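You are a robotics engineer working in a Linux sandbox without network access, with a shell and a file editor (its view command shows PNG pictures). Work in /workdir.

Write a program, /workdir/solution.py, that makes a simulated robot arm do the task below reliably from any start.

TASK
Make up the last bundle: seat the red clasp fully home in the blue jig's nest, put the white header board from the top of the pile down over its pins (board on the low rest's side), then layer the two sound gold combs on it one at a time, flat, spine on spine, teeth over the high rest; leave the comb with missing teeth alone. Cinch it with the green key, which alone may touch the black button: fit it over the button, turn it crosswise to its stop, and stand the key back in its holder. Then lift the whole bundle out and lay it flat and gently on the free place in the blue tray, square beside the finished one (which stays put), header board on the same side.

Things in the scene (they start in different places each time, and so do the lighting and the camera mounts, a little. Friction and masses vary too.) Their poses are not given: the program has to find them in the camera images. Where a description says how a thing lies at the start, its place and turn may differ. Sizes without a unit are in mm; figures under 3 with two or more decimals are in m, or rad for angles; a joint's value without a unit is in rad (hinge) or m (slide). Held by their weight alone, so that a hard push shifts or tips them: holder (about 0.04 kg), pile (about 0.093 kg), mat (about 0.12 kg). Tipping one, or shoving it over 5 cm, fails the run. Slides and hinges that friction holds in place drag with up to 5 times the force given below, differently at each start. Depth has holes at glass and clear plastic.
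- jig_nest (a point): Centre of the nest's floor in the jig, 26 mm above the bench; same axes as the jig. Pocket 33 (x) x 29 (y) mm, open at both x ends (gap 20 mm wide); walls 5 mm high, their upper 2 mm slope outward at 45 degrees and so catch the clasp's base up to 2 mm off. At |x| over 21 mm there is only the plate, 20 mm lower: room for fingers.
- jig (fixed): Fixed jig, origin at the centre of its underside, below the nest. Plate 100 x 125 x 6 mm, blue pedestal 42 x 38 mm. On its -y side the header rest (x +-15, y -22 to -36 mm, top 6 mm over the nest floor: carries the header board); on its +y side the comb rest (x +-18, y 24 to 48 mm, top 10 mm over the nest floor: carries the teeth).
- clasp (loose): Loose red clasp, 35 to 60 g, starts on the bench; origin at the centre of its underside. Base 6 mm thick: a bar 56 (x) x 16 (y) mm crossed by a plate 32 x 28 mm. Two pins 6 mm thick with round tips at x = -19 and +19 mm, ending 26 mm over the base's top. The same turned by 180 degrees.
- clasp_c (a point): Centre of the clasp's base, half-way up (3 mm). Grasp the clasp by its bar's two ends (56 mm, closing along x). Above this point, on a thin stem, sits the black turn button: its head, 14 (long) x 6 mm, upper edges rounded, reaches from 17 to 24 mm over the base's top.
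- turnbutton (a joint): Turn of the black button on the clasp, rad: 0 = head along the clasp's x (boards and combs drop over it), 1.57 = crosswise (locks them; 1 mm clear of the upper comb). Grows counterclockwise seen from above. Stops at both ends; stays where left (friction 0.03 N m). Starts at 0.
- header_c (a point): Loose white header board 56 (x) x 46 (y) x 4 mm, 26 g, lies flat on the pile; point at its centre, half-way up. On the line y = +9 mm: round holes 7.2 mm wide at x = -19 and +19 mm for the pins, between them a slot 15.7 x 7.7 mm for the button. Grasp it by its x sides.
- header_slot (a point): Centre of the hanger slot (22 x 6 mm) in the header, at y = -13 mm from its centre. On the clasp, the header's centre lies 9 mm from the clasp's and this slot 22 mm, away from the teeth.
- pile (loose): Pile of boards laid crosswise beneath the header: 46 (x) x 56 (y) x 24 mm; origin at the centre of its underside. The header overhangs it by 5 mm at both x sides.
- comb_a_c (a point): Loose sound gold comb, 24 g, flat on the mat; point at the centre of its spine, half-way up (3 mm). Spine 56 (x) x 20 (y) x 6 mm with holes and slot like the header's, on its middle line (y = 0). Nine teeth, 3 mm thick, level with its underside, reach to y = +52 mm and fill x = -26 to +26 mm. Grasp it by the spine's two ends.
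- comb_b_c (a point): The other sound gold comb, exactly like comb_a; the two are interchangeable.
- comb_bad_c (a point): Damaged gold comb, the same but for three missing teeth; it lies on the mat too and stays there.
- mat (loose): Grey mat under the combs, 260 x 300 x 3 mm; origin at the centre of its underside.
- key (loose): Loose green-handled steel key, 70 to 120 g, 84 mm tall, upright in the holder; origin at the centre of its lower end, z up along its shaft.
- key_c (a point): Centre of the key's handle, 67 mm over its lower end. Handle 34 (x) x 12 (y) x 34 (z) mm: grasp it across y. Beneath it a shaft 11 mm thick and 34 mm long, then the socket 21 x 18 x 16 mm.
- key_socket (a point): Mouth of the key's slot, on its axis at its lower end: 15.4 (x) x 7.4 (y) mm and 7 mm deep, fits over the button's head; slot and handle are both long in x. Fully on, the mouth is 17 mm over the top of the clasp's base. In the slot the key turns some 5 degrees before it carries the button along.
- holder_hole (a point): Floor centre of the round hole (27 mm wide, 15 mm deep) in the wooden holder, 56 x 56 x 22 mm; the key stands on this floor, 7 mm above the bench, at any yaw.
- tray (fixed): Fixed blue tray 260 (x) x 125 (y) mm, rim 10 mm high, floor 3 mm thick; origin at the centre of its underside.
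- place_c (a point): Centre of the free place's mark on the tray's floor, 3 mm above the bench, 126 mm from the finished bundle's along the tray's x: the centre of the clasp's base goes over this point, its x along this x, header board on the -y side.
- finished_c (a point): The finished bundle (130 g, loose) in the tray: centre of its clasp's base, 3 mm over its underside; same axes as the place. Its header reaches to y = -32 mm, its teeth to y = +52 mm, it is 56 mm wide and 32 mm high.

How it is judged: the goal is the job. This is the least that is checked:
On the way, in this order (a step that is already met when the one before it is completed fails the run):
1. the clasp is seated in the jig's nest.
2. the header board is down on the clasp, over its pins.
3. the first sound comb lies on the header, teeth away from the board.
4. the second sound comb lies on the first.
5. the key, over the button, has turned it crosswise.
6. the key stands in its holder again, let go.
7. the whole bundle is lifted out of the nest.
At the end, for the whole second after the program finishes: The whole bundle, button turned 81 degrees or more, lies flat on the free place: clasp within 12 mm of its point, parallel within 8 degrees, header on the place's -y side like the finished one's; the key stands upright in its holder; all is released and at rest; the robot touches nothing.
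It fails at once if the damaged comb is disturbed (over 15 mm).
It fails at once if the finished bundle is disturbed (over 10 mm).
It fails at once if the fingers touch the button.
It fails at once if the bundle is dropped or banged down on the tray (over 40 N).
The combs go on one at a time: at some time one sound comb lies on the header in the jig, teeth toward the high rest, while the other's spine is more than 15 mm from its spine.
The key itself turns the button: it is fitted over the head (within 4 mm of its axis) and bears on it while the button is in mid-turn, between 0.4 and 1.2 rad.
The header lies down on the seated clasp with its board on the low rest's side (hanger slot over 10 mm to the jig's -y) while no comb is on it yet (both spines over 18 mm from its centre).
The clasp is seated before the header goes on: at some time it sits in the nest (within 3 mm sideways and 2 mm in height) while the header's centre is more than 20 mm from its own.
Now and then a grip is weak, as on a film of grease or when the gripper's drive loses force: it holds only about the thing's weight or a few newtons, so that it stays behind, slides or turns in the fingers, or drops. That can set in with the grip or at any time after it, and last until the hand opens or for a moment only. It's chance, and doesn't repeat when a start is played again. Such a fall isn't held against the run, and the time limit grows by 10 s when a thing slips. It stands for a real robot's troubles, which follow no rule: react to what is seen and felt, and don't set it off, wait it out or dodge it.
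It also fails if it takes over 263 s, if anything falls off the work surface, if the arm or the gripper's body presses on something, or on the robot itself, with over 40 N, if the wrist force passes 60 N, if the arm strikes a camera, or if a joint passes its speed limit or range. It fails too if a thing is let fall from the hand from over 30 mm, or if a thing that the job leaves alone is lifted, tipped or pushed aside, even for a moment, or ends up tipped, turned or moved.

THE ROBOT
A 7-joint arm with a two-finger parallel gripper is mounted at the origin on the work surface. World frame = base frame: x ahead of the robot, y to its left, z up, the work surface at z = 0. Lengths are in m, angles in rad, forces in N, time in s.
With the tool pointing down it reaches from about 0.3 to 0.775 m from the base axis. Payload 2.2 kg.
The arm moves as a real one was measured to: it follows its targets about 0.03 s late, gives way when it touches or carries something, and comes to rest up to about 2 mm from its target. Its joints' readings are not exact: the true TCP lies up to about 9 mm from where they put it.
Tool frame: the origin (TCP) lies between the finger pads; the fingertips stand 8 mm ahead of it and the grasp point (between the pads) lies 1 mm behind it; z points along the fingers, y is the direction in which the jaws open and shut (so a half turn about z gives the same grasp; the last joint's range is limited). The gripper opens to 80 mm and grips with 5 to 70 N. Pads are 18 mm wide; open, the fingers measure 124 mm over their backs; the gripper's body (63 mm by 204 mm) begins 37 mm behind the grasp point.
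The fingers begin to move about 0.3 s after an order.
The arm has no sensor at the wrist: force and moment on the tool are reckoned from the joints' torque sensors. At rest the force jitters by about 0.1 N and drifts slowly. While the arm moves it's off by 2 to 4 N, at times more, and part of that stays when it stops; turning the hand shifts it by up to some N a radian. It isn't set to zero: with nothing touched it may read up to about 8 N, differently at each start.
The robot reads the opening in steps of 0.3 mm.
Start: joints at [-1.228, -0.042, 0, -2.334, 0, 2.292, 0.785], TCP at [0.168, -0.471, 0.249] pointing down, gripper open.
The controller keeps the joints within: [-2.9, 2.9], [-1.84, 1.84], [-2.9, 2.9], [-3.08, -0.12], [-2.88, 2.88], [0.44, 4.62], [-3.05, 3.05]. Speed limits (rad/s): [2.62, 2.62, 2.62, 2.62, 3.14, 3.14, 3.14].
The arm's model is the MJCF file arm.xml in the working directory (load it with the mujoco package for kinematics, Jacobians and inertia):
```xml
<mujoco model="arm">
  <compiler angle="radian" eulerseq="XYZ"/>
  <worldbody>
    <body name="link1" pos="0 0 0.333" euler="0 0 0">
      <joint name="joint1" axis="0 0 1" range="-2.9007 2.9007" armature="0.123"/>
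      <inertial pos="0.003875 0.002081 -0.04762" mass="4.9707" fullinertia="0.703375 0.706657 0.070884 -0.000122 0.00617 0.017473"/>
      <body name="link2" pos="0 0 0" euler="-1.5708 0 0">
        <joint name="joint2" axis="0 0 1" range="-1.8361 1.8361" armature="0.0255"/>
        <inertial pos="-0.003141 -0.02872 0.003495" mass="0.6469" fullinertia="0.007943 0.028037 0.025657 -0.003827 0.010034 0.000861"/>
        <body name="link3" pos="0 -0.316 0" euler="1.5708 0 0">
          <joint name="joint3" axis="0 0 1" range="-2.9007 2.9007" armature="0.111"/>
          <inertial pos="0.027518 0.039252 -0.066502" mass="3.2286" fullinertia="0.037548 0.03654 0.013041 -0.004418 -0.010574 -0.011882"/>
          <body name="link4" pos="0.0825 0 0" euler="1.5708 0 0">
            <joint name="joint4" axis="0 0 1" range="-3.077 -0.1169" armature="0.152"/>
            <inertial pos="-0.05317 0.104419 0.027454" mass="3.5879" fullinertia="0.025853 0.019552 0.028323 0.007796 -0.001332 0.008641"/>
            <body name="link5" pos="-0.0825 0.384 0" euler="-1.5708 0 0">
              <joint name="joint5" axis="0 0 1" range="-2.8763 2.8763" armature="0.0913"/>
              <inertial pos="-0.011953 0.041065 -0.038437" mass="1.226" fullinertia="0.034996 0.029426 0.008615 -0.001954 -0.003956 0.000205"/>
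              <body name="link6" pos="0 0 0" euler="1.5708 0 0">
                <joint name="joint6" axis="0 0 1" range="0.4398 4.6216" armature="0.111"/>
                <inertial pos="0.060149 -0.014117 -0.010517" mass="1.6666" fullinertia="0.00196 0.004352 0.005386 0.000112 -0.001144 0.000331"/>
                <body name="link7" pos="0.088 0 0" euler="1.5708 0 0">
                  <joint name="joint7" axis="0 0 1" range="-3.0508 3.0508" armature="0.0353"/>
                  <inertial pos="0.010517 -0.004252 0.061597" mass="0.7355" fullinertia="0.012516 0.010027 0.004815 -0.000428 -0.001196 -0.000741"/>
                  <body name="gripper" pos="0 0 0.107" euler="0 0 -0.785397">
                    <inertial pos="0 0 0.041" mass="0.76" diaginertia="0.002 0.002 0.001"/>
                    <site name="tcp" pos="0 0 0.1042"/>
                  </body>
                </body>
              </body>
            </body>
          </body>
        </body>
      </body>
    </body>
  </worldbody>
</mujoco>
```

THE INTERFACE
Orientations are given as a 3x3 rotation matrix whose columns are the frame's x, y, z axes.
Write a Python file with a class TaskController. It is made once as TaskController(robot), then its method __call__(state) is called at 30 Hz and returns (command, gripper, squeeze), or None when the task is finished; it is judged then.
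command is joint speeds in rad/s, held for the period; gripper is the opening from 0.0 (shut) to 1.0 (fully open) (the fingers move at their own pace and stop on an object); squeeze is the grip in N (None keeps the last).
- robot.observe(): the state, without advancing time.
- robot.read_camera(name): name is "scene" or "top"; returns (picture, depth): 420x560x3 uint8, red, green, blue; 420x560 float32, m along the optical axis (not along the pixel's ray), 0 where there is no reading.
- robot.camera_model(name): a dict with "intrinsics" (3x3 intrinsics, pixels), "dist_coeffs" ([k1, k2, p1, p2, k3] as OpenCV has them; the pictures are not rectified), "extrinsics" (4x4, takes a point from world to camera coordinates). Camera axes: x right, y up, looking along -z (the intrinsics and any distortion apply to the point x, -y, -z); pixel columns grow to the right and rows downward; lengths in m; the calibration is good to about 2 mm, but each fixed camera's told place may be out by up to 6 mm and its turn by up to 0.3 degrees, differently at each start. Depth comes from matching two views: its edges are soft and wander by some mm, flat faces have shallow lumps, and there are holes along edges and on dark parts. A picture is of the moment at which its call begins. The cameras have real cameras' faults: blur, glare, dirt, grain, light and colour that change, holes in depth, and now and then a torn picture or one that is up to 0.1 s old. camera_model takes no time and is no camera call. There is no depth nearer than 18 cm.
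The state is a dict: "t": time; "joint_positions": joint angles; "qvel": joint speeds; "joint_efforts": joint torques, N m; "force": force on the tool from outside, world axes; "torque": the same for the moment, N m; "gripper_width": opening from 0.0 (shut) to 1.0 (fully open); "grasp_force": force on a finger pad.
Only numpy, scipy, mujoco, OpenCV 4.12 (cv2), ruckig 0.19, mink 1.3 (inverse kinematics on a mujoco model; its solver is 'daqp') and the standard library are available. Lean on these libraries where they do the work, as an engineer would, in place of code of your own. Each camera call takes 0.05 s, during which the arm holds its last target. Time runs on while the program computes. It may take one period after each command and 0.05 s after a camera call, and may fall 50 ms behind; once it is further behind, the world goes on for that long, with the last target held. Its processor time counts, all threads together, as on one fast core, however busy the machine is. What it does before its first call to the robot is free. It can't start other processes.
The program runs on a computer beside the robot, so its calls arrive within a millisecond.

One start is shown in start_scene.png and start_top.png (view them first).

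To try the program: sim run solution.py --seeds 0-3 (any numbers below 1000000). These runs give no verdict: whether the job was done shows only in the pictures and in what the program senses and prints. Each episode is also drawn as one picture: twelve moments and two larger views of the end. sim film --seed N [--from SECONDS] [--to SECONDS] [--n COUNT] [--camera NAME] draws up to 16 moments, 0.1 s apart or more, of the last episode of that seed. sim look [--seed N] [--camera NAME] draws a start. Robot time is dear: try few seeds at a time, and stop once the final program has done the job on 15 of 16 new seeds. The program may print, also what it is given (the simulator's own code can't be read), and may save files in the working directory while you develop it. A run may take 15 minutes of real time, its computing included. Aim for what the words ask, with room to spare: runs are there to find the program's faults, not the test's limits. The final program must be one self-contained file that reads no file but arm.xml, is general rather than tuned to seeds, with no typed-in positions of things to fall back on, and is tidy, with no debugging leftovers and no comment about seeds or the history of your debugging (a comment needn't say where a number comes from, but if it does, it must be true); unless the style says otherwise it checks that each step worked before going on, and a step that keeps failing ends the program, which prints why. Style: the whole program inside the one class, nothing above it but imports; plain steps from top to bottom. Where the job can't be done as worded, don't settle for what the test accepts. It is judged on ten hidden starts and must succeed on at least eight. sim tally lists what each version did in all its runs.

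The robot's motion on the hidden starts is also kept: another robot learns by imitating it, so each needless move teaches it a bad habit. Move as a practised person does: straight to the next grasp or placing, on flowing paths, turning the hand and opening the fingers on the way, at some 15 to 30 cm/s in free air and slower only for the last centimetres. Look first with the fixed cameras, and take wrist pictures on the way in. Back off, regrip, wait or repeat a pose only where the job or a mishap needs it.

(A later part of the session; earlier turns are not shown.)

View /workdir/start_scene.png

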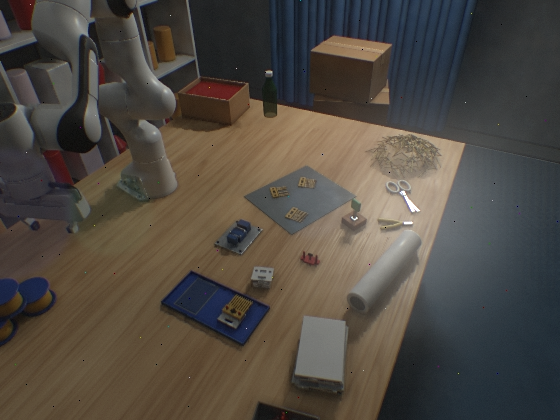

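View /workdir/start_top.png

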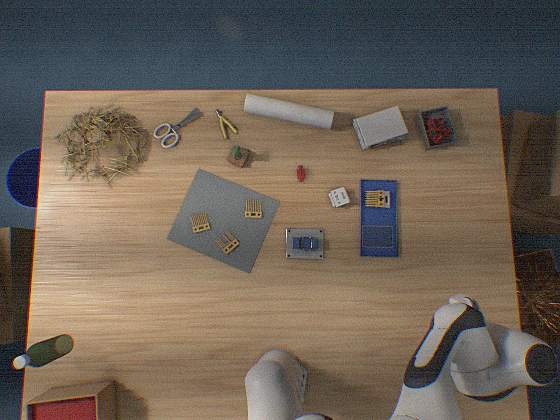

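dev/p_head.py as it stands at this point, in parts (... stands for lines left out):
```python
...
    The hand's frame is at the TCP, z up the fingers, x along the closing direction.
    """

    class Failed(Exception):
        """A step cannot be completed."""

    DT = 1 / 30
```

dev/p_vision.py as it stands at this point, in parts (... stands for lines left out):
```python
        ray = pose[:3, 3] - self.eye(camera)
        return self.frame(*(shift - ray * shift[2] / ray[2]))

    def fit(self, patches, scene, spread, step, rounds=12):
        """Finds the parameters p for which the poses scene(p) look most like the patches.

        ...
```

```bash
cd /workdir; python - <<'E'
s=open('dev/p_head.py').read()
s=s.replace('''    class Failed(Exception):
        """A step cannot be completed."""
''','''    class Mishap(Exception):
        """A step went wrong and is worth another try."""

    class Failed(Exception):
        """The job cannot be completed."""
''');open('dev/p_head.py','w').write(s)
s=open('dev/p_model.py').read()
s=s.replace("(-6.4, 9)","(-7.2, 8.2)").replace("(-7.1, 9)","(-8, 8.2)").replace("(9.7, 45)","(9, 44)").replace("(40.6, 50)","(39.8, 50)")
open('dev/p_model.py','w').write(s)

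s=open('dev/p_steps.py').read()
s=s[:s.index("    # ------------------------------------------------------------------ the job")]
a=s.index("        # The arm's error");b=s.index("        self.job =")
s=s[:a]+'''        # Unknown at first: seven joint offsets, a shift between arm and cameras and its gradient over the
        # bench, and (the last three) where the carried thing sits in the fingers.
        self.error = np.zeros(16)
        self.error_covariance = np.diag(np.square([.004] * 7 + [.005, .005, .003] + [.008, .008, .003] * 2 + [0] * 3))
        self.locked = False
'''+s[b:]
s=s.replace("self.opening = .08\n","self.opening, self.squeeze = .08, self.SQUEEZE\n").replace("/ .08, self.SQUEEZE","/ .08, self.squeeze")
s+='''    # ------------------------------------------------------------------ the job

    def make_bundle(self):
        self.q = np.array(self.state["joint_positions"])
        self.last_q = self.q.copy()
        self.survey()
        self.nest = self.pose["jig"] @ self.frame(z=.026)
        first, second = self.sound_combs
        yield from self.persist(self.stack, ["clasp"], height=0, guided=.005)
        yield from self.persist(self.stack, ["header"], height=.006, guided=.026)
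        yield from self.persist(self.stack, [first], height=.010, guided=.022)
        yield from self.persist(self.stack, [second], height=.016, guided=.016)
        yield from self.persist(self.cinch, ["key"])
        yield from self.persist(self.lay_in_tray, ["clasp", "header", first, second])

    def persist(self, step, names, **details):
        """Does a step; after a mishap, finds the things again and has another go."""
        for tries_left in range(4, -1, -1):
            try:
                return (yield from step(names, **details))
            except self.Mishap as mishap:
                if not tries_left:
                    raise self.Failed(f"five tries failed, the last because {mishap}")
                print(f"At {self.state['t']:.1f} s {mishap}; looking again.")
            yield from self.recover(names)

    def stack(self, names, height, guided):
        """Puts a thing in the jig, `height` over the nest's floor. Walls or pins guide its last `guided` m."""
        name = names[0]
        seat = self.nest @ self.frame(z=height)
        seats = [seat, seat @ self.frame(yaw=np.pi)] if name == "clasp" else [seat]
        if not any(self.lies_at(self.pose[name], pose, .003, .15) for pose in seats):
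            goal = yield from self.pick(names, seats)
            yield from self.travel(self.hand_for(self.frame(z=guided + .012) @ goal))
            yield from self.look_at_load()
            yield from self.insert(goal, guided)
            pushed = self.apply(np.linalg.inv(self.nest), self.load()[:3, 3])[:2]
            yield from self.release(expected=goal)
            self.nest = self.nest @ self.frame(*np.clip(.5 * (pushed - np.clip(pushed, -.0006, .0006)), -.001, .001))
        self.pose[name] = seat

    def cinch(self, names):
        """Turns the button crosswise with the key and stands the key back in its holder."""
        button = self.nest @ self.frame(z=.023)
        if self.pose["key"][2, 2] < .8:
            stands = [self.pose["holder"] @ self.frame(z=.007, yaw=yaw) for yaw in np.arange(8) * np.pi / 4]
            yield from self.stand_key((yield from self.pick(names, stands)))
        stand = self.frame(*self.pose["holder"][:2, 3], .007, self.angles(self.pose["key"])[0])
        in_holder = self.lies_at(self.pose["key"], stand, .005, .15)
        if self.locked and in_holder:
            return
        if self.locked or np.linalg.norm((self.pose["key"] - button)[:3, 3]) < .004:
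            yield from self.pick(names, [stand])
        else:
            goal = yield from self.pick(names, [button, button @ self.frame(yaw=np.pi)])
            if in_holder:
                stand = self.load()
            yield from self.travel(self.hand_for(self.frame(z=.02) @ goal))
            before = self.held["key"]
            yield from self.look_at_load()
            stand[:2, 3] += np.clip((stand @ np.linalg.inv(before) @ self.held["key"] - stand)[:2, 3], -.001, .001)
            yield from self.insert(goal, .007)
        if not self.locked:
            yield from self.turn_key()
        yield from self.stand_key(stand)

    def turn_key(self):
        """Turns until the button's stop holds the wrist back, which its angle shows better than its torque."""
        start, slow = self.target(), .3
        already = (self.angles(np.linalg.inv(self.nest) @ self.load())[0] + .5) % np.pi - .5
        swift = self.profile(1.45 - already, 1.3, 5, slow)
        for angle in swift:
            yield self.drive(self.turned(start, self.nest, angle), settle=False)
        lags = []
        for angle in np.arange(swift[-1], 2.3 - already, slow * self.DT)[1:]:
            yield self.drive(self.turned(start, self.nest, angle), settle=False)
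            lags.append(self.angles(np.linalg.inv(self.hand()) @ self.target())[0])
            self.note("turn", already + angle + lags[-1], already + angle)  # DEV
            if len(lags) > 4 and lags[-1] - min(lags[3:]) > .0025:
                self.locked = True
                self.note("stop", np.degrees(already + angle), self.width())  # DEV
                for back in self.profile(.17, 1.3, 8):
                    yield self.drive(self.turned(start, self.nest, angle - back), settle=False)
                return
        raise self.Mishap("the key met no stop")

    def stand_key(self, stand):
        yield from self.travel(self.hand_for(self.frame(z=.028) @ stand), arrive=.04)
        yield from self.insert(stand, .015, force=5)
        yield from self.release(expected=stand, tolerance=.005)

    def lay_in_tray(self, names):
        if self.lies_at(self.pose["clasp"], self.free_place, .006, .07):
            return
        yield from self.pick(names, [self.free_place])
        yield from self.travel(self.hand_for(self.frame(z=.014) @ self.free_place), drop=.015, arrive=.035)
        yield from self.press(.02, 4, speed=.035, hurry=(-1, .007))
        yield from self.release()
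        yield from self.glide(self.frame(z=.08) @ self.target())
        self.pose.update(self.measure_laid(names))
        if not self.lies_at(self.pose["clasp"], self.free_place, .007, .09):
            raise self.Mishap("the bundle does not lie square on its place")

    def recover(self, names):
        """Lets go, steps out of both cameras' view and finds the things again."""
        if self.held and self.gripping() and self.airborne:
            yield from self.put_back()
        lost_at = self.hand()[:3, 3]
        yield from self.release()
        bearing = np.arctan2(lost_at[1], lost_at[0]) + .65
        aside = self.frame(.42 * np.cos(bearing), .42 * np.sin(bearing), .2, bearing - np.pi / 4 - self.q[6] / 2)
        yield from self.travel(aside, rise=.04, guarded=False)
        yield from self.hold(4)
        self.pose.update(self.find_again(names, lost_at))

    # ------------------------------------------------------------------ picking and placing

    def pick(self, names, goals):
        """Grasps the first of the named things, which carries the others. Returns the goal that suits best."""
        name, pose = names[0], self.pose[names[0]]
        self.origin = pose
        grasp, goal = self.choose_grasp(names, goals)
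        wide, rise, doubt = self.span + .018, .03, .005
        if not self.error.any():
            wide, rise, doubt = .08, 0, .01
            yield from self.travel(self.facing_camera(self.frame(z=.055) @ grasp), rise)
            yield from self.look_at_fingers()
        if self.apply(pose, self.corners[name])[:, 2].min() < .005:
            yield from self.travel(self.frame(z=doubt) @ grasp, rise, drop=.025, arrive=self.CREEP, opening=wide)
            yield from self.feel_for_ground(name, 2 * doubt + .004)
            if np.linalg.norm((self.target() - grasp)[:3, 3]) > .003:
                yield from self.glide(grasp)
        else:
            yield from self.travel(grasp, rise, drop=.035, opening=wide)
        self.opening = self.span - .008
        yield from self.glide(grasp)
        yield from self.close(name)
        # Closing centres and squares the thing between the fingers.
        inside = np.linalg.inv(grasp) @ pose
        inside[1:3, 3] = (np.linalg.inv(self.hand()) @ pose)[1:3, 3]
        self.held = {n: inside @ np.linalg.inv(pose) @ self.pose.pop(n) for n in names}
        self.doubt_load([.0003, .002, .0005])
        return goal

    def choose_grasp(self, names, goals):
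        """The grasp and goal that need least turning, with the hand leaning only if it has to."""
        name, pose = names[0], self.pose[names[0]]
        others = {n: p for n, p in self.pose.items() if n not in names}
        self.span, line, reach = .056, self.frame(z=.003), .002  # the fingertips reach below the grasp line
        if name == "header":
            line, reach = self.frame(z=.002), .003
        elif name == "key" and abs(pose[2, 1]) < .7:
            self.span, line, reach = .012, self.frame(z=.072, yaw=np.pi / 2), .008
        elif name == "key":
            self.span, line, reach = .034, self.frame(z=.067), .005
        options = []
        for yaw, tilt in ((yaw, tilt) for yaw in (0, np.pi) for tilt in np.radians(np.arange(-55, 56, 5))):
            grasp = pose @ line @ self.frame(yaw=yaw, tilt=tilt)
            lean = np.arccos(min(grasp[2, 2], 1))
            grasp[2, 3] += .008 * np.cos(lean) + .008 * np.sin(lean) - reach
            for goal in goals if lean < 1.05 else []:
                hands = [grasp, goal @ np.linalg.inv(pose) @ grasp]
                wrist = [self.q[6]] + [self.wrist(hand) for hand in hands]
                if self.span < .02 and not self.locked:
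                    wrist.append(wrist[-1] - 2.2)
                cost = np.abs(np.diff(wrist)).sum() + 20 * max(lean, abs(tilt)) + 5 * abs(tilt)
                cost += hands[1][:3, 2] @ (self.eye("scene") - hands[1][:3, 3])  # leaning toward it hides the load
                if np.abs(wrist[1:]).max() < 2.9:
                    options.append((cost, hands, goal))
        best = np.inf, None, None
        for cost, hands, goal in sorted(options, key=lambda option: option[0]):
            if cost < best[0] and all(map(self.can_reach, hands)):
                room = min(self.gap(self.hand_bodies(self.frame(z=z) @ hand, self.span + .018), others)
                           for hand in hands for z in (0, .025))
                if cost + 6000 * max(.006 - room, 0) < best[0]:  # DEV
                    chosen = np.degrees([np.arccos(min(h[2, 2], 1)) for h in hands]), room * 1e3  # DEV
                best = min(best, (cost + 6000 * max(.006 - room, 0), hands[0], goal), key=lambda option: option[0])
        if best[1] is None:
            raise self.Failed(f"the {name} lies so that the hand cannot take it")
        self.note("grip", name, *chosen)  # DEV
        return best[1:]

    def facing_camera(self, hand):
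        """The hand, turned no more than it takes for the scene camera to see both fingertips."""
        x, y, _ = hand[:3, :3].T @ (self.eye("scene") - hand[:3, 3])
        off = np.arctan(-x / y)
        hand = self.turned(hand, hand, off - np.clip(off, -.65, .65))
        while self.gap(self.hand_bodies(hand, .08), self.pose) < .018:
            hand[2, 3] += .005
        return hand

    def feel_for_ground(self, name, depth):
        """Touches down beside a thin thing, which also tells the hand's true height."""
        if (yield from self.press(depth, 3)):
            tips = self.apply(self.hand(), np.array([[0, -.008, -.008], [0, .008, -.008]]))[:, 2].min()
            ground = self.apply(self.pose[name], self.corners[name])[:, 2].min()
            self.learn(np.eye(3)[2:], [ground - tips], .0003)

    def close(self, name):
        """Closes the fingers, afresh if the grip comes out weak."""
        for _ in range(3):
            self.opening, self.squeeze, widths = self.span - .008, self.SQUEEZE, []
            while len(widths) < 24 or np.ptp(widths[-8:]) > .0005 and len(widths) < 60:
                yield from self.hold(1, settle=self.state["grasp_force"] < 2)
                widths.append(self.width())
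                if self.gripping() and self.state["grasp_force"] > .8 * self.SQUEEZE and np.ptp(widths[-2:]) < .0005:
                    self.note("closed", name, self.width(), self.state["grasp_force"])  # DEV
                    return
            self.note("WEAK", name, self.width(), self.state["grasp_force"])  # DEV
            if self.width() < self.span - .004:
                break
            yield from self.release()
        raise self.Mishap(f"the fingers got no firm hold of the {name}")

    def gripping(self):
        return abs(self.width() - self.span + .0005) < .002

    def load(self):
        """The pose of the thing in the hand."""
        return self.hand() @ next(iter(self.held.values()))

    def hand_for(self, pose):
        """Where the hand must be for the thing in it to have this pose."""
        return pose @ np.linalg.inv(next(iter(self.held.values())))

    def look_at_fingers(self):
        yield from self.hold(4)
        self.learn(*self.measure_fingers(), .001)

    def look_at_load(self):
        """Sees where the carried thing really is before it is fitted."""
        name = next(iter(self.held))
        yield from self.hold(4)
        across, offset, slide, tilt = self.measure_load()
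        if tilt and name != "key":
            raise self.Mishap(f"the {name} has turned in the fingers")
        if tilt or np.linalg.norm(slide) > .005:
            self.doubt_load([.0003, .006, .006])
        if not self.learn(across, offset, .0003, of_load=True):
            self.doubt_load([.0003, .02, .02])
            self.learn(across, offset, .0003, of_load=True)

    def insert(self, seat, guided, force=9):
        """Lowers the load to its seat, feeling around for the way in if it is stopped short."""
        name = next(iter(self.held))
        home = seat[2, 3] + min(.0035, .4 * guided)
        ring = [(0, 1), (0, -1), (1, 0), (-1, 0), (-1, 1), (1, -1), (1, 1), (-1, -1)]
        for x, y in [(0, 0)] + ring + [(2 * x, 2 * y) for x, y in ring[:4]]:
            aim = self.frame(z=guided + .003) @ seat @ self.frame(.0016 * x, .0016 * y)
            yield from self.glide(self.hand_for(aim), .04, self.CREEP)
            self.airborne = False
            stopped = yield from self.press(guided + .007, force, hurry=(.009, guided - .002),
                                            wiggle_above=self.hand_for(seat)[2, 3] + .002 if name == "clasp" else 1)
            height = self.load()[2, 3]
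            self.note("insert", name, x, y, stopped, (self.load() - seat)[:3, 3] * 1e3)  # DEV
            if height < home:
                if stopped:
                    self.learn(np.eye(3)[2:], [seat[2, 3] - height], .0004, of_load=True)
                return
            yield from self.glide(self.frame(z=aim[2, 3] - height) @ self.target())
            self.airborne = True
            if (x, y) == (0, 0):
                yield from self.look_at_load()
        raise self.Mishap(f"the {name} does not go home")

    def release(self, expected=None, tolerance=.003):
        """Opens the fingers. While they get going, checks that the load is where it is `expected`."""
        name, wide = next(iter(self.held), None), min(max(self.width(), self.span) + .016, .08)
        self.opening, self.airborne, placed = wide, False, True
        if expected is not None:
            yield from self.hold(2, settle=False)
            across, offset, _, tilt = self.measure_load()
            offset += across @ (self.load() - expected)[:3, 3]
            self.note("check", name, offset * 1e3, tilt)  # DEV
            placed = not tilt and np.linalg.norm(offset) < tolerance
        self.pose.update({n: self.hand() @ inside for n, inside in self.held.items()})
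        self.held = {}
        for _ in range(45):
            if self.width() < wide - .008:
                yield from self.hold(1, settle=False)
        if not placed:
            raise self.Mishap(f"the {name} does not look seated")

    def put_back(self):
        """Lays the load down where it was taken, letting it pivot in a light grip if it hangs askew."""
        name, inside = next(iter(self.held.items()))
        yaw = self.angles(self.origin)[0] - self.angles(self.load())[0]
        hand = self.turned(self.target(), self.target(), yaw)
        tilt = self.angles(np.linalg.inv(self.origin) @ hand @ inside)[1]
        corners = self.corners[name] * [0, 1, 1]
        edge = corners[self.apply(self.frame(tilt=np.clip(tilt, -.5, .5)), corners)[:, 2].argmin()]

        def holding(angle):
            thing = self.origin @ self.frame(*edge, tilt=angle) @ self.frame(*-edge)
            return self.frame(*(thing @ np.linalg.inv(inside) - hand)[:3, 3]) @ hand

        yield from self.travel(self.frame(z=.003) @ holding(tilt), drop=.02, guarded=False)
        self.squeeze = 8.
        self.pose.update({n: self.origin @ np.linalg.inv(inside) @ pose for n, pose in self.held.items()})
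        self.held = {}
        for angle in self.profile(abs(tilt), 1., 4):
            yield self.drive(self.frame(z=.003) @ holding(tilt - np.sign(tilt) * angle), settle=False)
'''
open('dev/p_steps.py','w').write(s.replace("self.locked = False","self.locked = self.airborne = False"))

s=open('dev/p_arm.py').read()
s=s.replace('''rise=.015, drop=0., arrive=0., opening=None):
        """One flowing move: straight up by `rise`, across as low as there is room, straight down by `drop`."""
''','''rise=.015, drop=0., arrive=0., opening=None, guarded=True):
        """One flowing move: straight up by `rise`, across as low as there is room, straight down by `drop`."""
''')
s=s.replace("        lowest = max(","""        while self.held and rise < .045 and room(start + [0, 0, rise, 0, 0, 0]) < .004:
            rise += .005
        lowest = max(""")
s=s.replace('''        for where, done in zip(path, share):
            if opening and done > .3:
                self.opening = opening
            yield self.drive(self.frame(*where))
''','''        forces = [self.state["force"]]
        for where, done in zip(path, share):
            if opening and done > .1:
                self.opening = opening
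            yield self.drive(self.frame(*where))
            self.airborne = self.airborne or where[2] > start[2] + .005
            forces.append(self.state["force"])
            if guarded and np.linalg.norm(forces[-1] - np.median(forces[-30:], 0)) > 18:
                yield from self.glide(self.frame(z=.003) @ self.hand())
                raise self.Mishap("the hand met something on its way")
''')
s=s.replace('''        for done in self.profile(length, speed, end=arrive):
''','''        under_way = change[:3] @ (start[:3] - self.kinematics(self.last_q)[0][:3, 3]) / length / self.DT
        for done in self.profile(length, speed, end=arrive, begin=np.clip(under_way, 0, speed) * (length > .005)):
''')
s=s.replace("acceleration=1., end=0.):","acceleration=1., end=0., begin=0.):").replace("from rest to the speed `end`","from the speed `begin` to the speed `end`").replace("move.current_position = [0]","move.current_position, move.current_velocity = [0], [begin]")
a=s.index("    def press(");b=s.index("    def hold(")
s=s[:a]+'''    def press(self, depth, force, speed=CREEP, hurry=(0, 0), wiggle_above=1.):
        """Creeps down until something resists with `force`, then eases off. False if nothing does in `depth`.

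        Between the two depths in `hurry` no contact is expected, and the hand goes faster.
        If it is stopped higher than `wiggle_above`, it circles to help the load down a slope.
        """
        start, done, wiggled, aside = self.target(), 0., 0., 0j
        idle = [self.state["force"][2]]
        while True:
            done += speed * self.DT
            yield self.drive(self.frame(aside.real, aside.imag, -done) @ start, settle=done < .003)
            height = self.hand()[2, 3]
            lag = height - (start[2, 3] - done) - speed * self.DT
            push = self.state["force"][2] - np.median(idle)
            if lag < .0005 and push < 4:
                idle.append(self.state["force"][2])
            stopped = lag > .001 and push > force or lag > .009 or push > force + 8
            wanted = .05 if hurry[0] < done < hurry[1] and lag < .002 else self.CREEP
            if height > wiggle_above and (stopped or wiggled) and wiggled < 2.5:
                wiggled += self.DT
                aside = min(.02 * wiggled, .003 + .002 * wiggled) * np.exp(8j * wiggled)
                wanted *= not stopped
            elif stopped and abs(aside) < .002:
                break
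            elif done - lag > depth:
                return False
            else:
                aside, wanted = .8 * aside, wanted * (not stopped)
            speed += np.clip(wanted - speed, -.012, .012)
        sideways = complex(*(self.hand() - start)[:2, 3])
        self.note("press", lag * 1e3, push, np.round(sideways * 1e3, 2), wiggled)  # DEV
        for share in (1 - np.cos(np.linspace(0, np.pi, 4 + int(abs(lag) / .001))[1:])) / 2:
            self.trim *= .5
            at = aside + share * (sideways - aside)
            yield self.drive(self.frame(at.real, at.imag, (lag + .0005) * share - done) @ start, settle=False)
        return True

'''+s[b:]
a=s.index("        q = self.q.copy()\n");b=s.index("        step = q - self.q")
s=s[:a]+'''        if self.held and self.opening < self.span and abs(self.width() - self.span) > .004:
            raise self.Mishap(f"the {next(iter(self.held))} slipped in the fingers")
        q, jacobian, _ = self.solve(self.q, hand, 2)
'''+s[b:]
s=s.replace("    def kinematics(",'''    def solve(self, q, hand, rounds):
        """Joint angles near q for a pose of the hand, with the Jacobian and the miss before the last round."""
        for _ in range(rounds):
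            pose, jacobian, _ = self.kinematics(q)
            miss = np.r_[(hand - pose)[:3, 3], Rotation.from_matrix(hand[:3, :3] @ pose[:3, :3].T).as_rotvec()]
            give = jacobian.T * np.array([1, 1, .05, 1, 1, 1, 1])[:, None]  # keeps the elbow up
            change = give @ np.linalg.solve(jacobian @ give + 1e-5 * np.eye(6), miss)
            q = q + change / max(1, np.abs(change).max() / .3)
            q = np.clip(q, self.arm.jnt_range[:, 0] + .05, self.arm.jnt_range[:, 1] - .05)
        return q, jacobian, miss

    def can_reach(self, hand):
        guess = np.array([np.arctan2(hand[1, 3], hand[0, 3]), .4, 0, -2., 0, 2.4, self.wrist(hand)])
        q, _, miss = self.solve(guess, hand, 15)
        return np.abs(miss).max() < 1e-4 and q[3] < -.6 and abs(q[4]) < 1.4

    def kinematics(''')
a=s.index("    def learn(");b=s.index("    def hand(self")
s=s[:a]+'''    def learn(self, directions, offsets, noise, of_load=False):
        """Kalman update from finding the hand, or its load, off by `offsets` along `directions`.

        Returns False, having learnt nothing, if the offsets are too large to be believed.
        """
        hand, _, effect = self.kinematics(self.state["joint_positions"])
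        rows = directions @ np.c_[effect, hand[:3, :3] * of_load]
        weight = np.linalg.inv(rows @ self.error_covariance @ rows.T + noise ** 2 * np.eye(len(rows)))
        self.note("learn", np.array(offsets) * 1e3, np.sqrt(offsets @ weight @ offsets), hand[:3, 3] * 1e3, effect @ self.error * 1e3)  # DEV
        if offsets @ weight @ offsets > 4.5 ** 2:
            return False
        gain = self.error_covariance @ rows.T @ weight
        self.error += gain[:-3] @ offsets
        self.held = {name: self.frame(*gain[-3:] @ offsets) @ inside for name, inside in self.held.items()}
        self.error_covariance -= gain @ rows @ self.error_covariance
        return True

    def doubt_load(self, spread):
        """Forgets what was learnt of the load's place in the fingers."""
        self.error_covariance[-3:], self.error_covariance[:, -3:] = 0, 0
        self.error_covariance[-3:, -3:] = np.diag(np.square(spread))

'''+s[b:]
open('dev/p_arm.py','w').write(s)

s=open('dev/p_model.py').read()
s=s.replace('''    @staticmethod
    def angles(''','''    def turned(self, pose, centre, yaw):
        """A pose turned about the upright axis through another."""
        return self.frame(*centre[:3, 3], yaw) @ self.frame(*-centre[:3, 3]) @ pose

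    @staticmethod
    def lies_at(pose, goal, distance, angle):
        miss = np.linalg.inv(goal) @ pose
        return np.linalg.norm(miss[:3, 3]) < distance and Rotation.from_matrix(miss[:3, :3]).magnitude() < angle

    @staticmethod
    def angles(''')
s=s.replace("    def hand_bodies(",'''    def outline(self, poses):
        """The corners of some bodies, in the world."""
        return np.vstack([self.apply(pose, self.corners[name]) for name, pose in poses.items()])

    def hand_bodies(''')
open('dev/p_model.py','w').write(s)

s=open('dev/p_vision.py').read()
s=s.replace("    def fit(self",'''    def misfit(self, patches, poses):
        """How badly some poses explain the patches, on a logarithmic scale that forgives a few stray pixels."""
        self.arrange(poses)
        errors = []
        for patch in patches:
            terms, _ = self.layers(patch)
            paint = np.linalg.solve(terms.T @ terms + 1e-3 * np.eye(terms.shape[1]), terms.T @ patch["colour"])
            errors.append(np.linalg.norm(patch["colour"] - terms @ paint, axis=1).mean())
        return np.log(errors).mean()

    def fit(self''')
s+='''
    # ------------------------------------------------------------------ watching the work

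    def glance(self):
        """A scene picture of the resting arm, and the two directions across its line of sight to the hand."""
        self.state = self.robot.observe()
        picture, _ = self.photograph("scene", 3)
        self.note("look", picture)  # DEV
        sight = self.hand()[:3, 3] - self.eye("scene")
        right = np.cross(sight, [0, 0, 1])
        across = np.array([right, np.cross(right, sight)])
        return picture, across / np.linalg.norm(across, axis=1, keepdims=True)

    def fingers(self, hand):
        return {name: pose for name, pose in self.hand_bodies(hand, self.width()).items() if name != "hand"}

    def measure_fingers(self):
        """Two directions, and how far the empty fingers are seen along them from where they are thought to be."""
        picture, across = self.glance()
        hand = self.hand()

        def scene(shift):
            return {**self.pose, **self.hand_bodies(self.frame(*shift @ across) @ hand, self.width())}

        rough = across @ self.align("scene", picture, self.hand_bodies(hand, self.width()),
                                    self.outline(self.fingers(hand)), 6)
        patches = [self.patch("scene", picture, self.outline(self.fingers(hand)), 7, backdrop=True)]
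        along = across @ hand[:3, 0]
        rough = min((start + step * along for start in (rough, 0 * rough) for step in np.arange(-.015, .016, .003)),
                    key=lambda shift: self.misfit(patches, scene(shift)))
        outline = self.outline(self.fingers(self.frame(*rough @ across) @ hand))
        patches = [self.patch("scene", picture, outline, backdrop=True)]
        return across, rough + self.fit(patches, lambda p: scene(rough + p), [.005] * 2, [.0015] * 2)[0]

    def measure_load(self):
        """Two directions; how far along them the load is seen from where it is thought to be, and from its place
        in the fingers; and by how much it has turned in them (0 if not clearly), which is taken into account.
        """
        picture, across = self.glance()
        (name, inside), hand = next(iter(self.held.items())), self.hand()
        pivot = self.apply(inside, np.array([0, 0, .07 if name == "key" else .003]))

        def swung(tilt):
            return self.frame(*pivot, tilt=tilt) @ self.frame(*-pivot) @ inside

        def scene(p):
            return {**self.pose, **self.hand_bodies(self.frame(*p[:2] @ across) @ hand, self.width()),
                    name: self.frame(*p[2:4] @ across) @ hand @ swung(p[4])}

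        def around(*sightings):
            points = [self.outline({**self.fingers(hand), name: scene(p)[name]}) for p in sightings]
            return [self.patch("scene", picture, np.vstack(points), backdrop=True)]

        def settle(start, freedom):
            return start + self.fit(around(start), lambda p: scene(start + p), [.005] * 4 + [freedom],
                                    [.0015] * 4 + [.05])[0]

        seen = settle(np.zeros(5), 1e-6)
        slides = [across @ hand[:3, :3] @ [0, y, z] for y, z in
                  ((.006, 0), (-.006, 0), (0, .006), (0, -.006), (0, .012), (0, -.012))]
        rivals = [seen + [0, 0, *slide, 0] for slide in slides]
        rivals += [np.r_[seen[:2], seen[:2], tilt] for tilt in np.radians(np.arange(-90, 91, 15))]
        patches = around(*rivals)
        rival = settle(min(rivals, key=lambda p: self.misfit(patches, scene(p))), .3)
        if abs(rival[4]) < .14:
            rival = settle(rival * [1, 1, 1, 1, 0], 1e-6) if np.abs(rival - seen)[2:4].max() > .003 else seen
        patches = around(seen, rival)
        lead = self.misfit(patches, scene(seen)) - self.misfit(patches, scene(rival))
        self.note("load", name, seen * 1e3, rival * [1e3, 1e3, 1e3, 1e3, 57.3], lead)  # DEV
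        if lead > .05:
            seen = rival
        tilt = seen[4] if abs(seen[4]) > .01 else 0
        self.held[name] = swung(tilt)
        return across, seen[2:4], seen[2:4] - seen[:2], tilt

    def measure_laid(self, names):
        """The poses of a group of things that has just been laid down."""
        picture, _ = self.glance()
        centre = self.pose[names[0]]

        def group(p):
            move = self.frame(*p[:2], self.free_place[2, 3] - centre[2, 3]) @ centre @ self.frame(0, 0, 0, *p[2:])
            return {name: move @ np.linalg.inv(centre) @ self.pose[name] for name in names}

        rest = {**self.pose, **self.hand_bodies(self.hand(), self.width())}
        patches = [self.patch("scene", picture, self.outline(group(np.zeros(4))), 5, backdrop=True)]
        starts = [np.array([x, y, 0, 0]) for x in (-.008, 0, .008) for y in (-.008, 0, .008)]
        start = min(starts, key=lambda p: self.misfit(patches, {**rest, **group(p)}))
        p, _, _ = self.fit(patches, lambda p: {**rest, **group(start + p)}, [.01, .01, .2, .2],
                           [.0015, .0015, .04, .05])
        self.note("laid", (np.linalg.inv(self.free_place) @ group(start + p)["clasp"])[:3, 3] * 1e3, np.degrees(p[2:]))  # DEV
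        return group(start + p)

    def find_again(self, names, lost_at):
        """The poses of a thing, or a locked group, that has left the hand near `lost_at`, however it now lies."""
        name, last = names[0], self.pose[names[0]]
        parts = {n: np.linalg.inv(last) @ self.pose.pop(n) for n in names}
        paint, middle, tilts = self.FALLS["bundle" if len(names) > 1 else name.rstrip("123")]
        middle = np.divide(middle, 1000)
        top, depth = self.photograph("top", 5)
        side, _ = self.photograph("scene", 5)
        self.note("again", names, lost_at, last, parts, dict(self.pose), self.origin, self.nest, self.first_chart)  # DEV

        def scene(pose):
            return {**self.pose, **{n: pose @ part for n, part in parts.items()}}

        def patches_around(points, margin):
            return [self.patch(camera, picture, points, margin, backdrop=True)
                    for camera, picture in (("top", top), ("scene", side))]

        def settle(guess, freedom):
            def moved(p):
                return self.frame(*self.apply(guess, middle) + p[:3], *p[3:]) @ self.frame(
                    *-self.apply(guess, middle)) @ guess

            close = patches_around(self.outline({n: guess @ part for n, part in parts.items()}), 4)
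            return moved(self.fit(close, lambda p: scene(moved(p)), [.01, .01, .01 * freedom, .4] + [.3 * freedom] * 2,
                                  [.0015] * 3 + [.06] * 3)[0])

        guesses = [self.origin, last, self.frame(z=self.origin[2, 3] - last[2, 3]) @ last]
        guesses = [guess for guess in guesses if np.hypot(*(guess[:2, 3] - lost_at[:2])) < .06]
        spot = self.new_spot(self.chart(top, depth), paint, lost_at)
        if spot is not None:
            guesses = [guess for guess in guesses if np.hypot(*(self.apply(guess, middle) - spot)[:2]) < .04]
            falls = [self.frame(*spot, yaw, tilt) @ self.frame(*-middle)
                     for tilt in np.radians(tilts) for yaw in np.radians(np.arange(0, 360, 12))]
            falls = [self.frame(z=max(-self.outline({name: fall})[:, 2].min(), 0)) @ fall for fall in falls]
            patches = patches_around(np.vstack([self.outline({names[-1]: fall}) for fall in falls]), 3)
            guesses += sorted(falls, key=lambda fall: self.misfit(patches, scene(fall)))[:6]
        found = [settle(guess, 1) for guess in guesses or [last]]
        patches = patches_around(np.vstack([self.outline({n: pose @ parts[n] for n in names}) for pose in found]), 4)
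        for _ in range(2):
            pose = min(found, key=lambda pose: self.misfit(patches, scene(pose)))
            found = [settle(guess, 1) for guess in self.lookalikes(name, pose)]

        # A thing that is nearly flat on one of its sides is taken to be flat.
        yaw, tilt, roll = self.angles(pose)
        resting = min(np.radians(tilts), key=lambda angle: abs(angle - tilt))
        if np.hypot(tilt - resting, roll) < .14:
            centre = self.apply(pose, middle)
            pose = settle(self.frame(*centre, yaw, resting) @ self.frame(*-middle), 1e-4)
        evidence = self.misfit(patches, self.pose) - self.misfit(patches, scene(pose))
        self.note("found", name, spot, pose[:3, 3] * 1e3, np.degrees([yaw, tilt, roll]), evidence)  # DEV
        if evidence < .05 or not self.in_reach(pose[:3, 3]):
            raise self.Failed(f"the {name} is not to be seen within reach")
        return {n: pose @ part for n, part in parts.items()}

    def new_spot(self, chart, paint, near):
        """The middle of the largest patch of a colour that is new since the start and is no known thing's."""
        chart = chart - np.median((chart - self.first_chart)[::4, ::4], (0, 1))
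        hue = self.traits(np.array(self.COLOURS[paint]), 0)[0, 0, 1:3]
        wood = self.traits(np.array(self.COLOURS["wood"]), 0)[0, 0, 1:3]
        hues = chart[..., 1:3] - np.median(self.first_chart[..., 1:3], (0, 1)) + wood
        new = np.linalg.norm(chart - self.first_chart, axis=2) > .2
        new &= np.linalg.norm(hues - hue, axis=2) < .65 * np.linalg.norm(wood - hue)
        new &= np.linalg.norm(self.grid[..., :2] - near[:2], axis=2) < .2
        if new.any():
            self.arrange(self.pose)
            geom, _, _ = self.cast(np.r_[near[:2], 3], self.grid[new] - np.r_[near[:2], 3])
            new[new] = [g < 0 or self.paints[g][1] not in (paint, "teeth") for g in geom]
        count, labels = cv2.connectedComponents(cv2.dilate(np.uint8(new), np.ones((3, 3))))
        sizes = np.bincount(labels[new], minlength=count)
        if sizes.max() < 25:
            return None
        cells = new & (labels == sizes.argmax())
        return np.r_[self.grid[cells][:, :2].mean(0), np.median(chart[cells][:, 0]) * .03]
'''
open('dev/p_vision.py','w').write(s)
s=open('dev/p_steps.py').read()
s=s.replace("\n    def __init__",'''    # Per kind of thing that can fall: its telling colour, that colour's middle (mm), tilts it can rest at.
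    FALLS = {"clasp": ("red", (0, 0, 7), (0, 110, -110)), "header": ("white", (0, -9, 4), (0,)),
             "comb": ("gold", (0, 16, 4), (0,)), "key": ("green", (0, 0, 67), (0, 92, -92)),
             "bundle": ("gold", (0, 18, 20), (0,))}

    def __init__''',1)
open('dev/p_steps.py','w').write(s)
s=open('dev/wrap.py').read().replace("'travel', 'release')","'travel', 'again', 'options', 'closed')").replace("if not s.held or name == 'top':","if count > 3:");open('dev/wrap.py','w').write(s)
E
bash dev/run.sh 0-3; python dev/turn.py 0 1 2 3
```

```text
seed 0: ran (62.03 s, 6.11 s of it while the program computed)
  peaks (forces smoothed over 0.04 s; joint_speed as a share of its limit): {'wrist_N': 11.14, 'joint_speed': 0.76}
  printed:
    0.00 agree [-0.77+0.89j  0.07-0.09j -0.19-0.29j  0.42+0.14j -0.32+0.03j -0.03-0.54j  0.56+0.37j]
    0.00 teeth {'comb1': 0.92, 'comb2': 0.87, 'comb3': 0.2}
    0.00 grip clasp [0. 0.] 16.0
    4.69 learn [ 3.79 -2.85] 0.9165 [ 638.89 -184.35   63.96] [0. 0. 0.]
    6.92 press 1.1531 6.1197 (0.4+0.25j) 0.0
    7.05 learn [5.7] 1.4643 [ 639.26 -183.82    2.31] [ 4.58 -1.07 -0.8 ]
    10.28 load clasp [ 3.05 -1.84  1.74 -4.85  0.  ] [ 3.05 -1.84  1.74 -4.85  0.  ] 0.0
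    10.28 learn [ 1.74 -4.85] 2.3652 [431.71  74.58  52.42] [ 6.74 -3.61  3.76]
    11.88 press 2.4064 10.3839 (-0.26+0.46j) 0.0
    12.04 insert clasp 0 0 True [-0.37  0.42 -2.85]
    12.04 learn [2.85] 2.3467 [431.87  76.15  32.17] [11.67 -6.93  2.52]
    12.11 load clasp [-0.22  2.29  0.14  1.3   0.  ] [-0.22  2.29  0.14  1.3   0.  ] 0.0
    12.11 check clasp [-0.   -0.58] 0
    12.53 grip header [0. 0.] 8.4131
    16.33 load header [ 0.12  2.02 -0.08  1.66  0.  ] [ 0.12  2.02 -0.08  1.66  0.  ] 0.0
    16.33 learn [-0.08  1.66] 2.1132 [432.53  73.61  76.88] [13.19 -8.96  4.8 ]
    18.00 press 1.3459 9.959 (0.12-0.02j) 0.0
    18.13 insert header 0 0 True [-0.08 -0.09  2.34]
    18.13 learn [-2.34] 3.2208 [432.3   73.22  40.99] [12.87 -8.54  5.1 ]
    18.20 load header [ 0.51  1.13 -0.09  0.11  0.  ] [ 0.51  1.13 -0.09  0.11  0.  ] 0.0
    18.20 check header [-0.25  1.35] 0
    18.66 grip comb2 [0. 0.] 8.702
    20.93 press 1.2767 3.7626 (0.17-0.04j) 0.0
    21.06 learn [-0.59] 0.5413 [582.19 270.88  11.59] [13.18 -7.84  5.1 ]
    At 22.0 s the comb2 slipped in the fingers; looking again.
    25.06 found comb2 None [585.51 272.07   3.83] [177.04   2.1   -0.09] 0.5319
    25.06 grip comb2 [0. 0.] 8.702
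    29.56 press 1.2288 3.7943 (0.13+0.12j) 0.0
    29.69 learn [0.8] 1.9157 [585.75 272.16  11.03] [13.16 -7.92  4.57]
    32.79 load comb2 [ 0.21  1.74  2.92  0.11 -0.  ] [ 0.21  1.74  2.92  0.11 -0.  ] 0.0
    32.79 learn [2.92 0.11] 2.6059 [432.18  74.36  78.68] [11.97 -7.2   4.26]
    34.67 press 1.8843 10.6181 (0.45+0.89j) 0.0
    34.80 insert comb2 0 0 True [0.83 0.98 1.43]
    34.80 learn [-1.43] 2.2035 [431.97  72.84  46.67] [12.75 -6.58  3.93]
    34.87 load comb2 [-0.14  1.29 -0.07 -1.    0.  ] [-0.11  1.34 -3.19 -3.52  0.  ] 0.0172
    34.87 check comb2 [ 0.84 -0.27] 0
    35.52 grip comb1 [0. 0.] 8.7111
    38.15 press 1.7077 4.8116 (0.14+0.22j) 0.0
    38.28 learn [-0.5] 1.0567 [513.22 414.66  11.51] [14.95 -6.    5.18]
    41.28 load comb1 [-0.41  1.44  2.95  0.21  0.  ] [-0.27  1.3  -0.44 -1.88  0.  ] -0.0466
    41.28 learn [2.95 0.21] 2.6528 [432.4   74.42  78.29] [12.27 -6.2   3.6 ]
    43.04 press 2.402 10.1433 (0.68+0.37j) 0.0
    43.21 insert comb1 0 0 True [ 0.44  0.26 -0.26]
    43.21 learn [0.26] 0.4249 [431.72  72.53  50.78] [12.87 -5.71  3.3 ]
    43.27 load comb1 [-0.77  0.89  0.16 -0.47 -0.  ] [-0.56  1.07  5.45  0.52  0.  ] -0.0043
    43.27 check comb1 [ 0.61 -0.7 ] 0
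    43.81 grip key [0. 0.] 20.0
    48.01 load key [-1.22  2.51 -0.65  1.75  0.  ] [-1.22  2.51 -0.65  1.75  0.  ] 0.0
    48.01 learn [-0.65  1.75] 1.6259 [432.12  74.63 141.5 ] [12.35 -5.59  3.76]
    49.63 press 3.5159 9.9055 (-0.03+0.56j) 0.0
    49.83 insert key 0 0 True [-0.36  0.53 -0.18]
    49.83 learn [0.18] 0.2766 [433.85  74.68 120.45] [12.68 -4.82  3.85]
    53.37 stop 116.8834 0.0118
    56.67 press 1.3842 7.7724 (0.7+0.14j) 0.0
    56.80 insert key 0 0 True [0.86 0.06 0.79]
    56.80 learn [-0.79] 1.505 [573.82  57.91  79.35] [11.58 -5.65  4.57]
    56.87 load key [-1.01  0.78 -0.87 -0.95  0.  ] [ -1.63   1.8   -0.93  -1.75 -87.46] 0.0901
    56.87 check key [-54.01  78.4 ] -1.5263
    At 57.2 s the key does not look seated; looking again.
    59.89 found key None [574.92  60.63   6.87] [-24.87   0.36  -1.29] -0.1262
    Stopped at 59.9 s: the key is not to be seen within reach
    id 115420
seed 1: ran (28.19 s, 7.38 s of it while the program computed)
  peaks (forces smoothed over 0.04 s; joint_speed as a share of its limit): {'wrist_N': 10.91, 'joint_speed': 0.83}
  printed:
    0.00 agree [-1.08+0.71j  0.26-0.39j -0.36-0.33j  0.56+0.31j  0.09+0.11j  0.3 -0.38j -0.31+0.37j]
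    0.00 teeth {'comb1': 0.93, 'comb2': 0.2, 'comb3': 0.93}
    0.00 grip clasp [0. 0.] 11.6471
    4.92 learn [3.78 4.07] 0.8985 [709.33 -59.24  64.01] [0. 0. 0.]
    6.68 press 1.5373 6.683 (0.27-0.23j) 0.0
    6.82 learn [2.71] 0.7243 [709.74 -59.18   5.29] [2.58 4.46 2.08]
    9.95 load clasp [ 1.05 -0.66  2.16 -1.92  0.  ] [ 1.05 -0.66  2.16 -1.92  0.  ] 0.0
    9.95 learn [ 2.16 -1.92] 1.1997 [425.66  60.14  52.65] [3.22 1.72 3.6 ]
    11.19 press 0.628 40.3208 (0.72-1.55j) 0.0
    11.29 insert clasp 0 0 True [ 1.6  -1.52  0.96]
    11.29 learn [-0.96] 0.7894 [427.2   59.38  36.04] [6.11 1.38 3.01]
    11.36 load clasp [-1.09  0.52  0.57  0.16 -0.  ] [-1.09  0.52  0.57  0.16 -0.  ] 0.0
    11.36 check clasp [ 0.96 -0.62] 0
    11.82 grip header [35. 35.] 8.1971
    15.40 WEAK header 0.0523 49.9989
    16.70 WEAK header 0.0526 49.9995
    18.00 WEAK header 0.0526 50.0
    At 18.5 s the fingers got no firm hold of the header; looking again.
    20.93 found header [0.43 0.06 0.02] [435.46  60.23   0.44] [-120.28    4.19  -31.31] 0.0154
    Stopped at 20.9 s: the header is not to be seen within reach
    id 103645
seed 2: ran (56.28 s, 6.42 s of it while the program computed)
  peaks (forces smoothed over 0.04 s; joint_speed as a share of its limit): {'wrist_N': 9.85, 'joint_speed': 0.73}
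  printed:
    0.00 agree [-0.37-0.25j  0.74-1.08j -0.87-0.54j  0.26+0.5j  -0.26+0.45j  0.75-0.07j -0.01+0.18j]
    0.00 teeth {'comb1': 0.86, 'comb2': 0.93, 'comb3': 0.15}
    0.00 grip clasp [0. 0.] 16.0
    4.40 learn [0.62 1.94] 0.3606 [ 689.72 -179.5    64.16] [0. 0. 0.]
    6.54 press 1.6716 3.3101 (0.35-0.09j) 0.0
    6.67 learn [4.73] 1.1717 [ 689.71 -179.23    3.27] [-0.14  1.94  0.74]
    9.47 load clasp [-0.14 -1.06 -0.14 -4.01 -0.  ] [-0.14 -1.06 -0.14 -4.01 -0.  ] 0.0
    9.47 learn [-0.14 -4.01] 2.5063 [ 562.88 -100.97   52.51] [ 1.75 -1.67  4.79]
    11.01 press 2.8888 9.3742 0.3j 0.0
    11.18 insert clasp 0 0 True [-0.11  0.32 -2.36]
    11.18 learn [2.36] 2.7683 [563.49 -98.67  32.77] [ 4.47 -4.02  4.24]
    11.24 load clasp [-0.97  1.08  0.08  0.97  0.  ] [-0.97  1.08  0.08  0.97  0.  ] 0.0
    11.24 check clasp [ 0.07 -0.44] 0
    11.62 grip header [0. 0.] 8.8015
    15.76 load header [-0.5   0.9  -0.02  0.24  0.  ] [-0.5   0.9  -0.02  0.24  0.  ] 0.0
    15.76 learn [-0.02  0.24] 0.323 [ 563.44 -101.73   76.99] [ 5.28 -4.87  5.47]
    17.63 press 4.1579 9.5964 (0.8-0.17j) 0.0
    17.87 insert header 0 0 True [ 0.87 -0.25  1.63]
    17.87 learn [-1.63] 2.3145 [ 564.19 -101.65   40.65] [ 5.3  -4.87  5.43]
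    17.93 load header [-0.57  0.58  0.12 -0.08  0.  ] [-0.57  0.58  0.12 -0.08  0.  ] 0.0
    17.93 check header [0.91 0.51] 0
    18.41 grip comb1 [0. 0.] 8.8015
    21.34 press 1.3787 4.1926 (0.17-0.06j) 0.0
    21.48 learn [-0.74] 0.5243 [543.04 328.39  11.75] [ 7.66 -3.77  5.19]
    24.54 load comb1 [-0.55  1.67 -2.26 -1.09  0.  ] [-0.55  1.67 -2.26 -1.09  0.  ] 0.0
    24.54 learn [-2.26 -1.09] 1.4973 [ 563.35 -101.23   78.3 ] [ 4.79 -4.34  4.91]
    26.88 press 3.1757 9.7946 (0.38+0.45j) 0.0
    27.08 insert comb1 0 0 True [0.39 0.43 0.72]
    27.08 learn [-0.72] 1.1202 [564.34 -98.86  45.03] [ 4.62 -4.97  4.86]
    27.15 load comb1 [-0.16  1.16  0.35 -0.26  0.  ] [-0.43  1.64  1.05  0.27 11.98] 0.0054
    27.15 check comb1 [0.95 0.31] 0
    27.75 grip comb2 [0. 0.] 9.0
    30.35 press 1.0471 6.2857 (0.13+0.04j) 0.0
    30.48 learn [-0.44] 0.9487 [476.73 235.21  11.45] [ 7.02 -4.64  4.03]
    33.85 load comb2 [ 0.28  1.57  1.88  1.66 -0.  ] [ 0.28  1.57  1.88  1.66 -0.  ] 0.0
    33.85 learn [1.88 1.66] 1.3588 [ 563.7  -100.75   78.34] [ 4.38 -4.53  4.68]
    35.58 press 3.5852 9.0744 (0.19+0.41j) 0.0
    35.78 insert comb2 0 0 True [0.34 0.39 0.94]
    35.78 learn [-0.94] 1.5103 [ 563.18 -102.9    51.21] [ 4.62 -4.08  4.64]
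    35.85 load comb2 [ 0.26  1.16  1.51 -0.34 -0.  ] [ 0.26  1.16  1.51 -0.34 -0.  ] 0.0
    35.85 check comb2 [2.08 0.34] 0
    36.38 grip key [0. 0.] 20.0
    40.25 load key [ 0.38  2.14 -0.21  1.04  0.  ] [ 0.38  2.14 -0.21  1.04  0.  ] 0.0
    40.25 learn [-0.21  1.04] 1.0336 [ 563.63 -100.81  140.72] [ 3.94 -3.8   4.72]
    41.86 press 4.246 9.7605 (-0.01+0.42j) 0.0
    42.09 insert key 0 0 True [-0.17  0.6  -0.16]
    42.09 learn [0.16] 0.2438 [ 564.24 -100.89  120.61] [ 4.19 -3.28  4.72]
    45.36 stop 112.2997 0.0118
    49.02 press 2.5172 5.4714 (0.78-0.04j) 0.0
    49.19 insert key 0 0 True [ 0.74 -0.02  0.3 ]
    49.19 learn [-0.3] 0.558 [632.16  20.56  79.  ] [ 4.52 -2.74  4.92]
    49.26 load key [-0.08  1.64 -2.53  1.96  0.  ] [   0.07    1.3    -6.      9.87 -112.52] 0.1005
    49.26 check key [-28.79 122.63] -1.9637
    At 49.8 s the key does not look seated; looking again.
    52.73 found key [0.64 0.02 0.08] [628.2   19.79  -4.43] [123.38  -6.25  -4.04] -0.1463
    Stopped at 52.7 s: the key is not to be seen within reach
    id 228757
seed 3: ran (53.48 s, 6.49 s of it while the program computed)
  peaks (forces smoothed over 0.04 s; joint_speed as a share of its limit): {'wrist_N': 9.7, 'joint_speed': 0.73}
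  printed:
    0.00 agree [-0.32+0.1j   0.02-0.2j  -0.54-0.18j  0.52+0.22j -0.13+0.03j  0.15-0.08j  0.3 +0.12j]
    0.00 teeth {'comb1': 0.9, 'comb2': 0.89, 'comb3': 0.14}
    0.00 grip clasp [0. 0.] 16.0
    4.25 learn [2.27 5.89] 1.1267 [ 652.09 -226.42   64.09] [0. 0. 0.]
    6.23 press -0.1207 20.4517 (0.11+0.26j) 0.0
    6.33 learn [2.61] 0.6453 [ 652.26 -226.02    5.4 ] [-0.51  6.05  2.16]
    9.63 load clasp [ 2.01  1.58  1.91 -1.58  0.  ] [ 2.01  1.58  1.91 -1.58  0.  ] 0.0
    9.63 learn [ 1.91 -1.58] 0.9063 [500.29 108.8   52.68] [0.22 3.79 3.95]
    11.06 press 2.6945 9.6005 (0.17+0.19j) 0.0
    11.22 insert clasp 0 0 True [0.05 0.21 0.18]
    11.22 learn [-0.18] 0.1485 [500.44 109.45  35.26] [2.85 3.14 3.59]
    11.29 load clasp [-0.04  2.68 -0.02  0.04 -0.  ] [-0.04  2.68 -0.02  0.04 -0.  ] 0.0
    11.29 check clasp [0.15 0.28] 0
    11.75 grip header [0. 0.] 9.0
    15.85 load header [-0.03  2.78  1.2   2.28  0.  ] [-0.03  2.78  1.2   2.28  0.  ] 0.0
    15.85 learn [1.2  2.28] 1.4552 [500.57 108.4   77.1 ] [2.6  3.27 3.51]
    17.82 press 2.9417 9.1587 (0.2+0.37j) 0.0
    17.99 insert header 0 0 True [0.05 0.28 0.15]
    17.99 learn [-0.15] 0.1915 [500.63 107.08  39.14] [2.58 4.67 3.63]
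    18.06 load header [-0.29  1.57  0.71 -0.85  0.  ] [-0.29  1.57  0.71 -0.85  0.  ] 0.0
    18.06 check header [ 0.93 -0.65] 0
    18.51 grip comb2 [0. 0.] 9.0
    20.51 press 1.1481 3.7761 (0.23+0.02j) 0.0
    20.64 learn [0.15] 0.214 [451.31 262.74  10.86] [3.13 5.26 3.37]
    22.81 load comb2 [-0.45  1.88  0.09 -0.07  0.  ] [-0.45  1.88  0.09 -0.07  0.  ] 0.0
    22.81 learn [ 0.09 -0.07] 0.2095 [500.27 108.92  78.36] [2.41 4.72 3.7 ]
    24.76 press 3.6257 9.7631 (0.5+0.35j) 0.0
    24.96 insert comb2 0 0 True [ 0.56  0.33 -0.22]
    24.96 learn [0.22] 0.3523 [500.96 108.93  44.31] [2.58 4.72 3.65]
    25.02 load comb2 [-0.26  1.52  0.38 -0.45 -0.  ] [-0.26  1.52  0.38 -0.45 -0.  ] 0.0
    25.02 check comb2 [ 1.04 -0.58] 0
    25.56 grip comb1 [0. 0.] 8.9922
    27.86 press 1.5173 5.9935 (0.18+0.02j) 0.0
    27.99 learn [0.49] 0.6656 [566.58 335.45  10.52] [3.17 5.19 4.08]
    30.43 load comb1 [-0.34  1.87 -0.27 -0.57  0.  ] [-0.34  1.87 -0.27 -0.57  0.  ] 0.0
    30.43 learn [-0.27 -0.57] 0.4284 [500.37 108.77  78.45] [2.47 4.67 3.72]
    32.26 press 3.8249 9.3818 (0.63+0.54j) 0.0
    32.46 insert comb1 0 0 True [ 0.6   0.49 -0.35]
    32.46 learn [0.35] 0.5632 [500.99 109.69  50.33] [2.65 4.48 3.67]
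    32.52 load comb1 [-0.03  1.89 -0.03 -0.74  0.  ] [-0.03  1.89 -0.03 -0.74  0.  ] 0.0
    32.52 check comb1 [ 0.72 -0.9 ] 0
    33.22 grip key [0. 0.] 20.0
    37.42 load key [-0.54  2.55  0.67  2.44 -0.  ] [-0.54  2.55  0.67  2.44 -0.  ] 0.0
    37.42 learn [0.67 2.44] 3.0608 [500.39 108.58 140.83] [2.22 4.41 3.87]
    38.90 press 4.1402 9.3579 (0.74+0.89j) 0.0
    39.13 insert key 0 0 True [0.96 1.11 0.47]
    39.13 learn [-0.47] 0.7517 [501.59 109.67 120.66] [2.18 6.5  4.08]
    42.53 stop 114.5916 0.0118
    45.90 press 0.1983 13.1669 (0.13+0.09j) 0.0
    46.00 insert key 0 0 True [0.71 0.15 1.38]
    46.00 learn [-1.38] 2.4656 [643.34 110.62  79.78] [1.82 6.56 4.69]
    46.07 load key [-0.22  0.85 -0.12 -1.    0.  ] [ -0.63   0.6   -0.23  -2.29 -88.92] 0.0768
    46.07 check key [-56.52  77.49] -1.5519
    At 46.5 s the key does not look seated; looking again.
    49.35 found key [0.65 0.11 0.08] [645.01 114.21   3.8 ] [-15.87   5.47   1.54] -0.0992
    Stopped at 49.4 s: the key is not to be seen within reach
    id 7861
seed 0 drawn, picture: /workdir/pics/film_24_0.png
seed 1 drawn, picture: /workdir/pics/film_24_1.png
seed 2 drawn, picture: /workdir/pics/film_24_2.png
seed 3 drawn, picture: /workdir/pics/film_24_3.png
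4 run
0 84:5.37 85:5.30 86:5.32 87:5.33 88:5.30 89:5.33 91:5.29 92:5.33 93:5.34 94:5.29 95:5.35 96:5.31 97:5.32 99:5.32 100:5.28 101:5.29 102:5.28 103:5.27 104:5.28 105:5.27 107:5.28 108:5.30 109:5.48 110:5.89 111:6.27 112:6.40 113:6.60 115:6.98 116:7.49 117:7.77
1 
2 84:4.58 85:4.58 86:4.67 87:4.66 88:4.76 89:4.84 91:4.83 92:4.92 93:4.91 94:4.93 95:4.91 96:4.91 97:4.89 99:4.92 100:4.90 101:4.90 102:4.87 103:5.05 104:5.30 105:5.56 107:5.64 108:5.99 109:6.35 110:6.27 111:6.75 112:7.10
3 84:4.75 85:4.72 86:4.72 87:4.79 88:4.80 89:4.86 91:4.84 92:4.89 93:4.90 94:4.96 95:5.00 96:5.04 97:5.06 99:5.08 100:5.10 101:5.13 102:5.20 103:5.24 104:5.26 105:5.27 107:5.31 108:5.50 109:5.93 110:6.09 111:6.49 112:6.80 113:7.20 115:7.27
```

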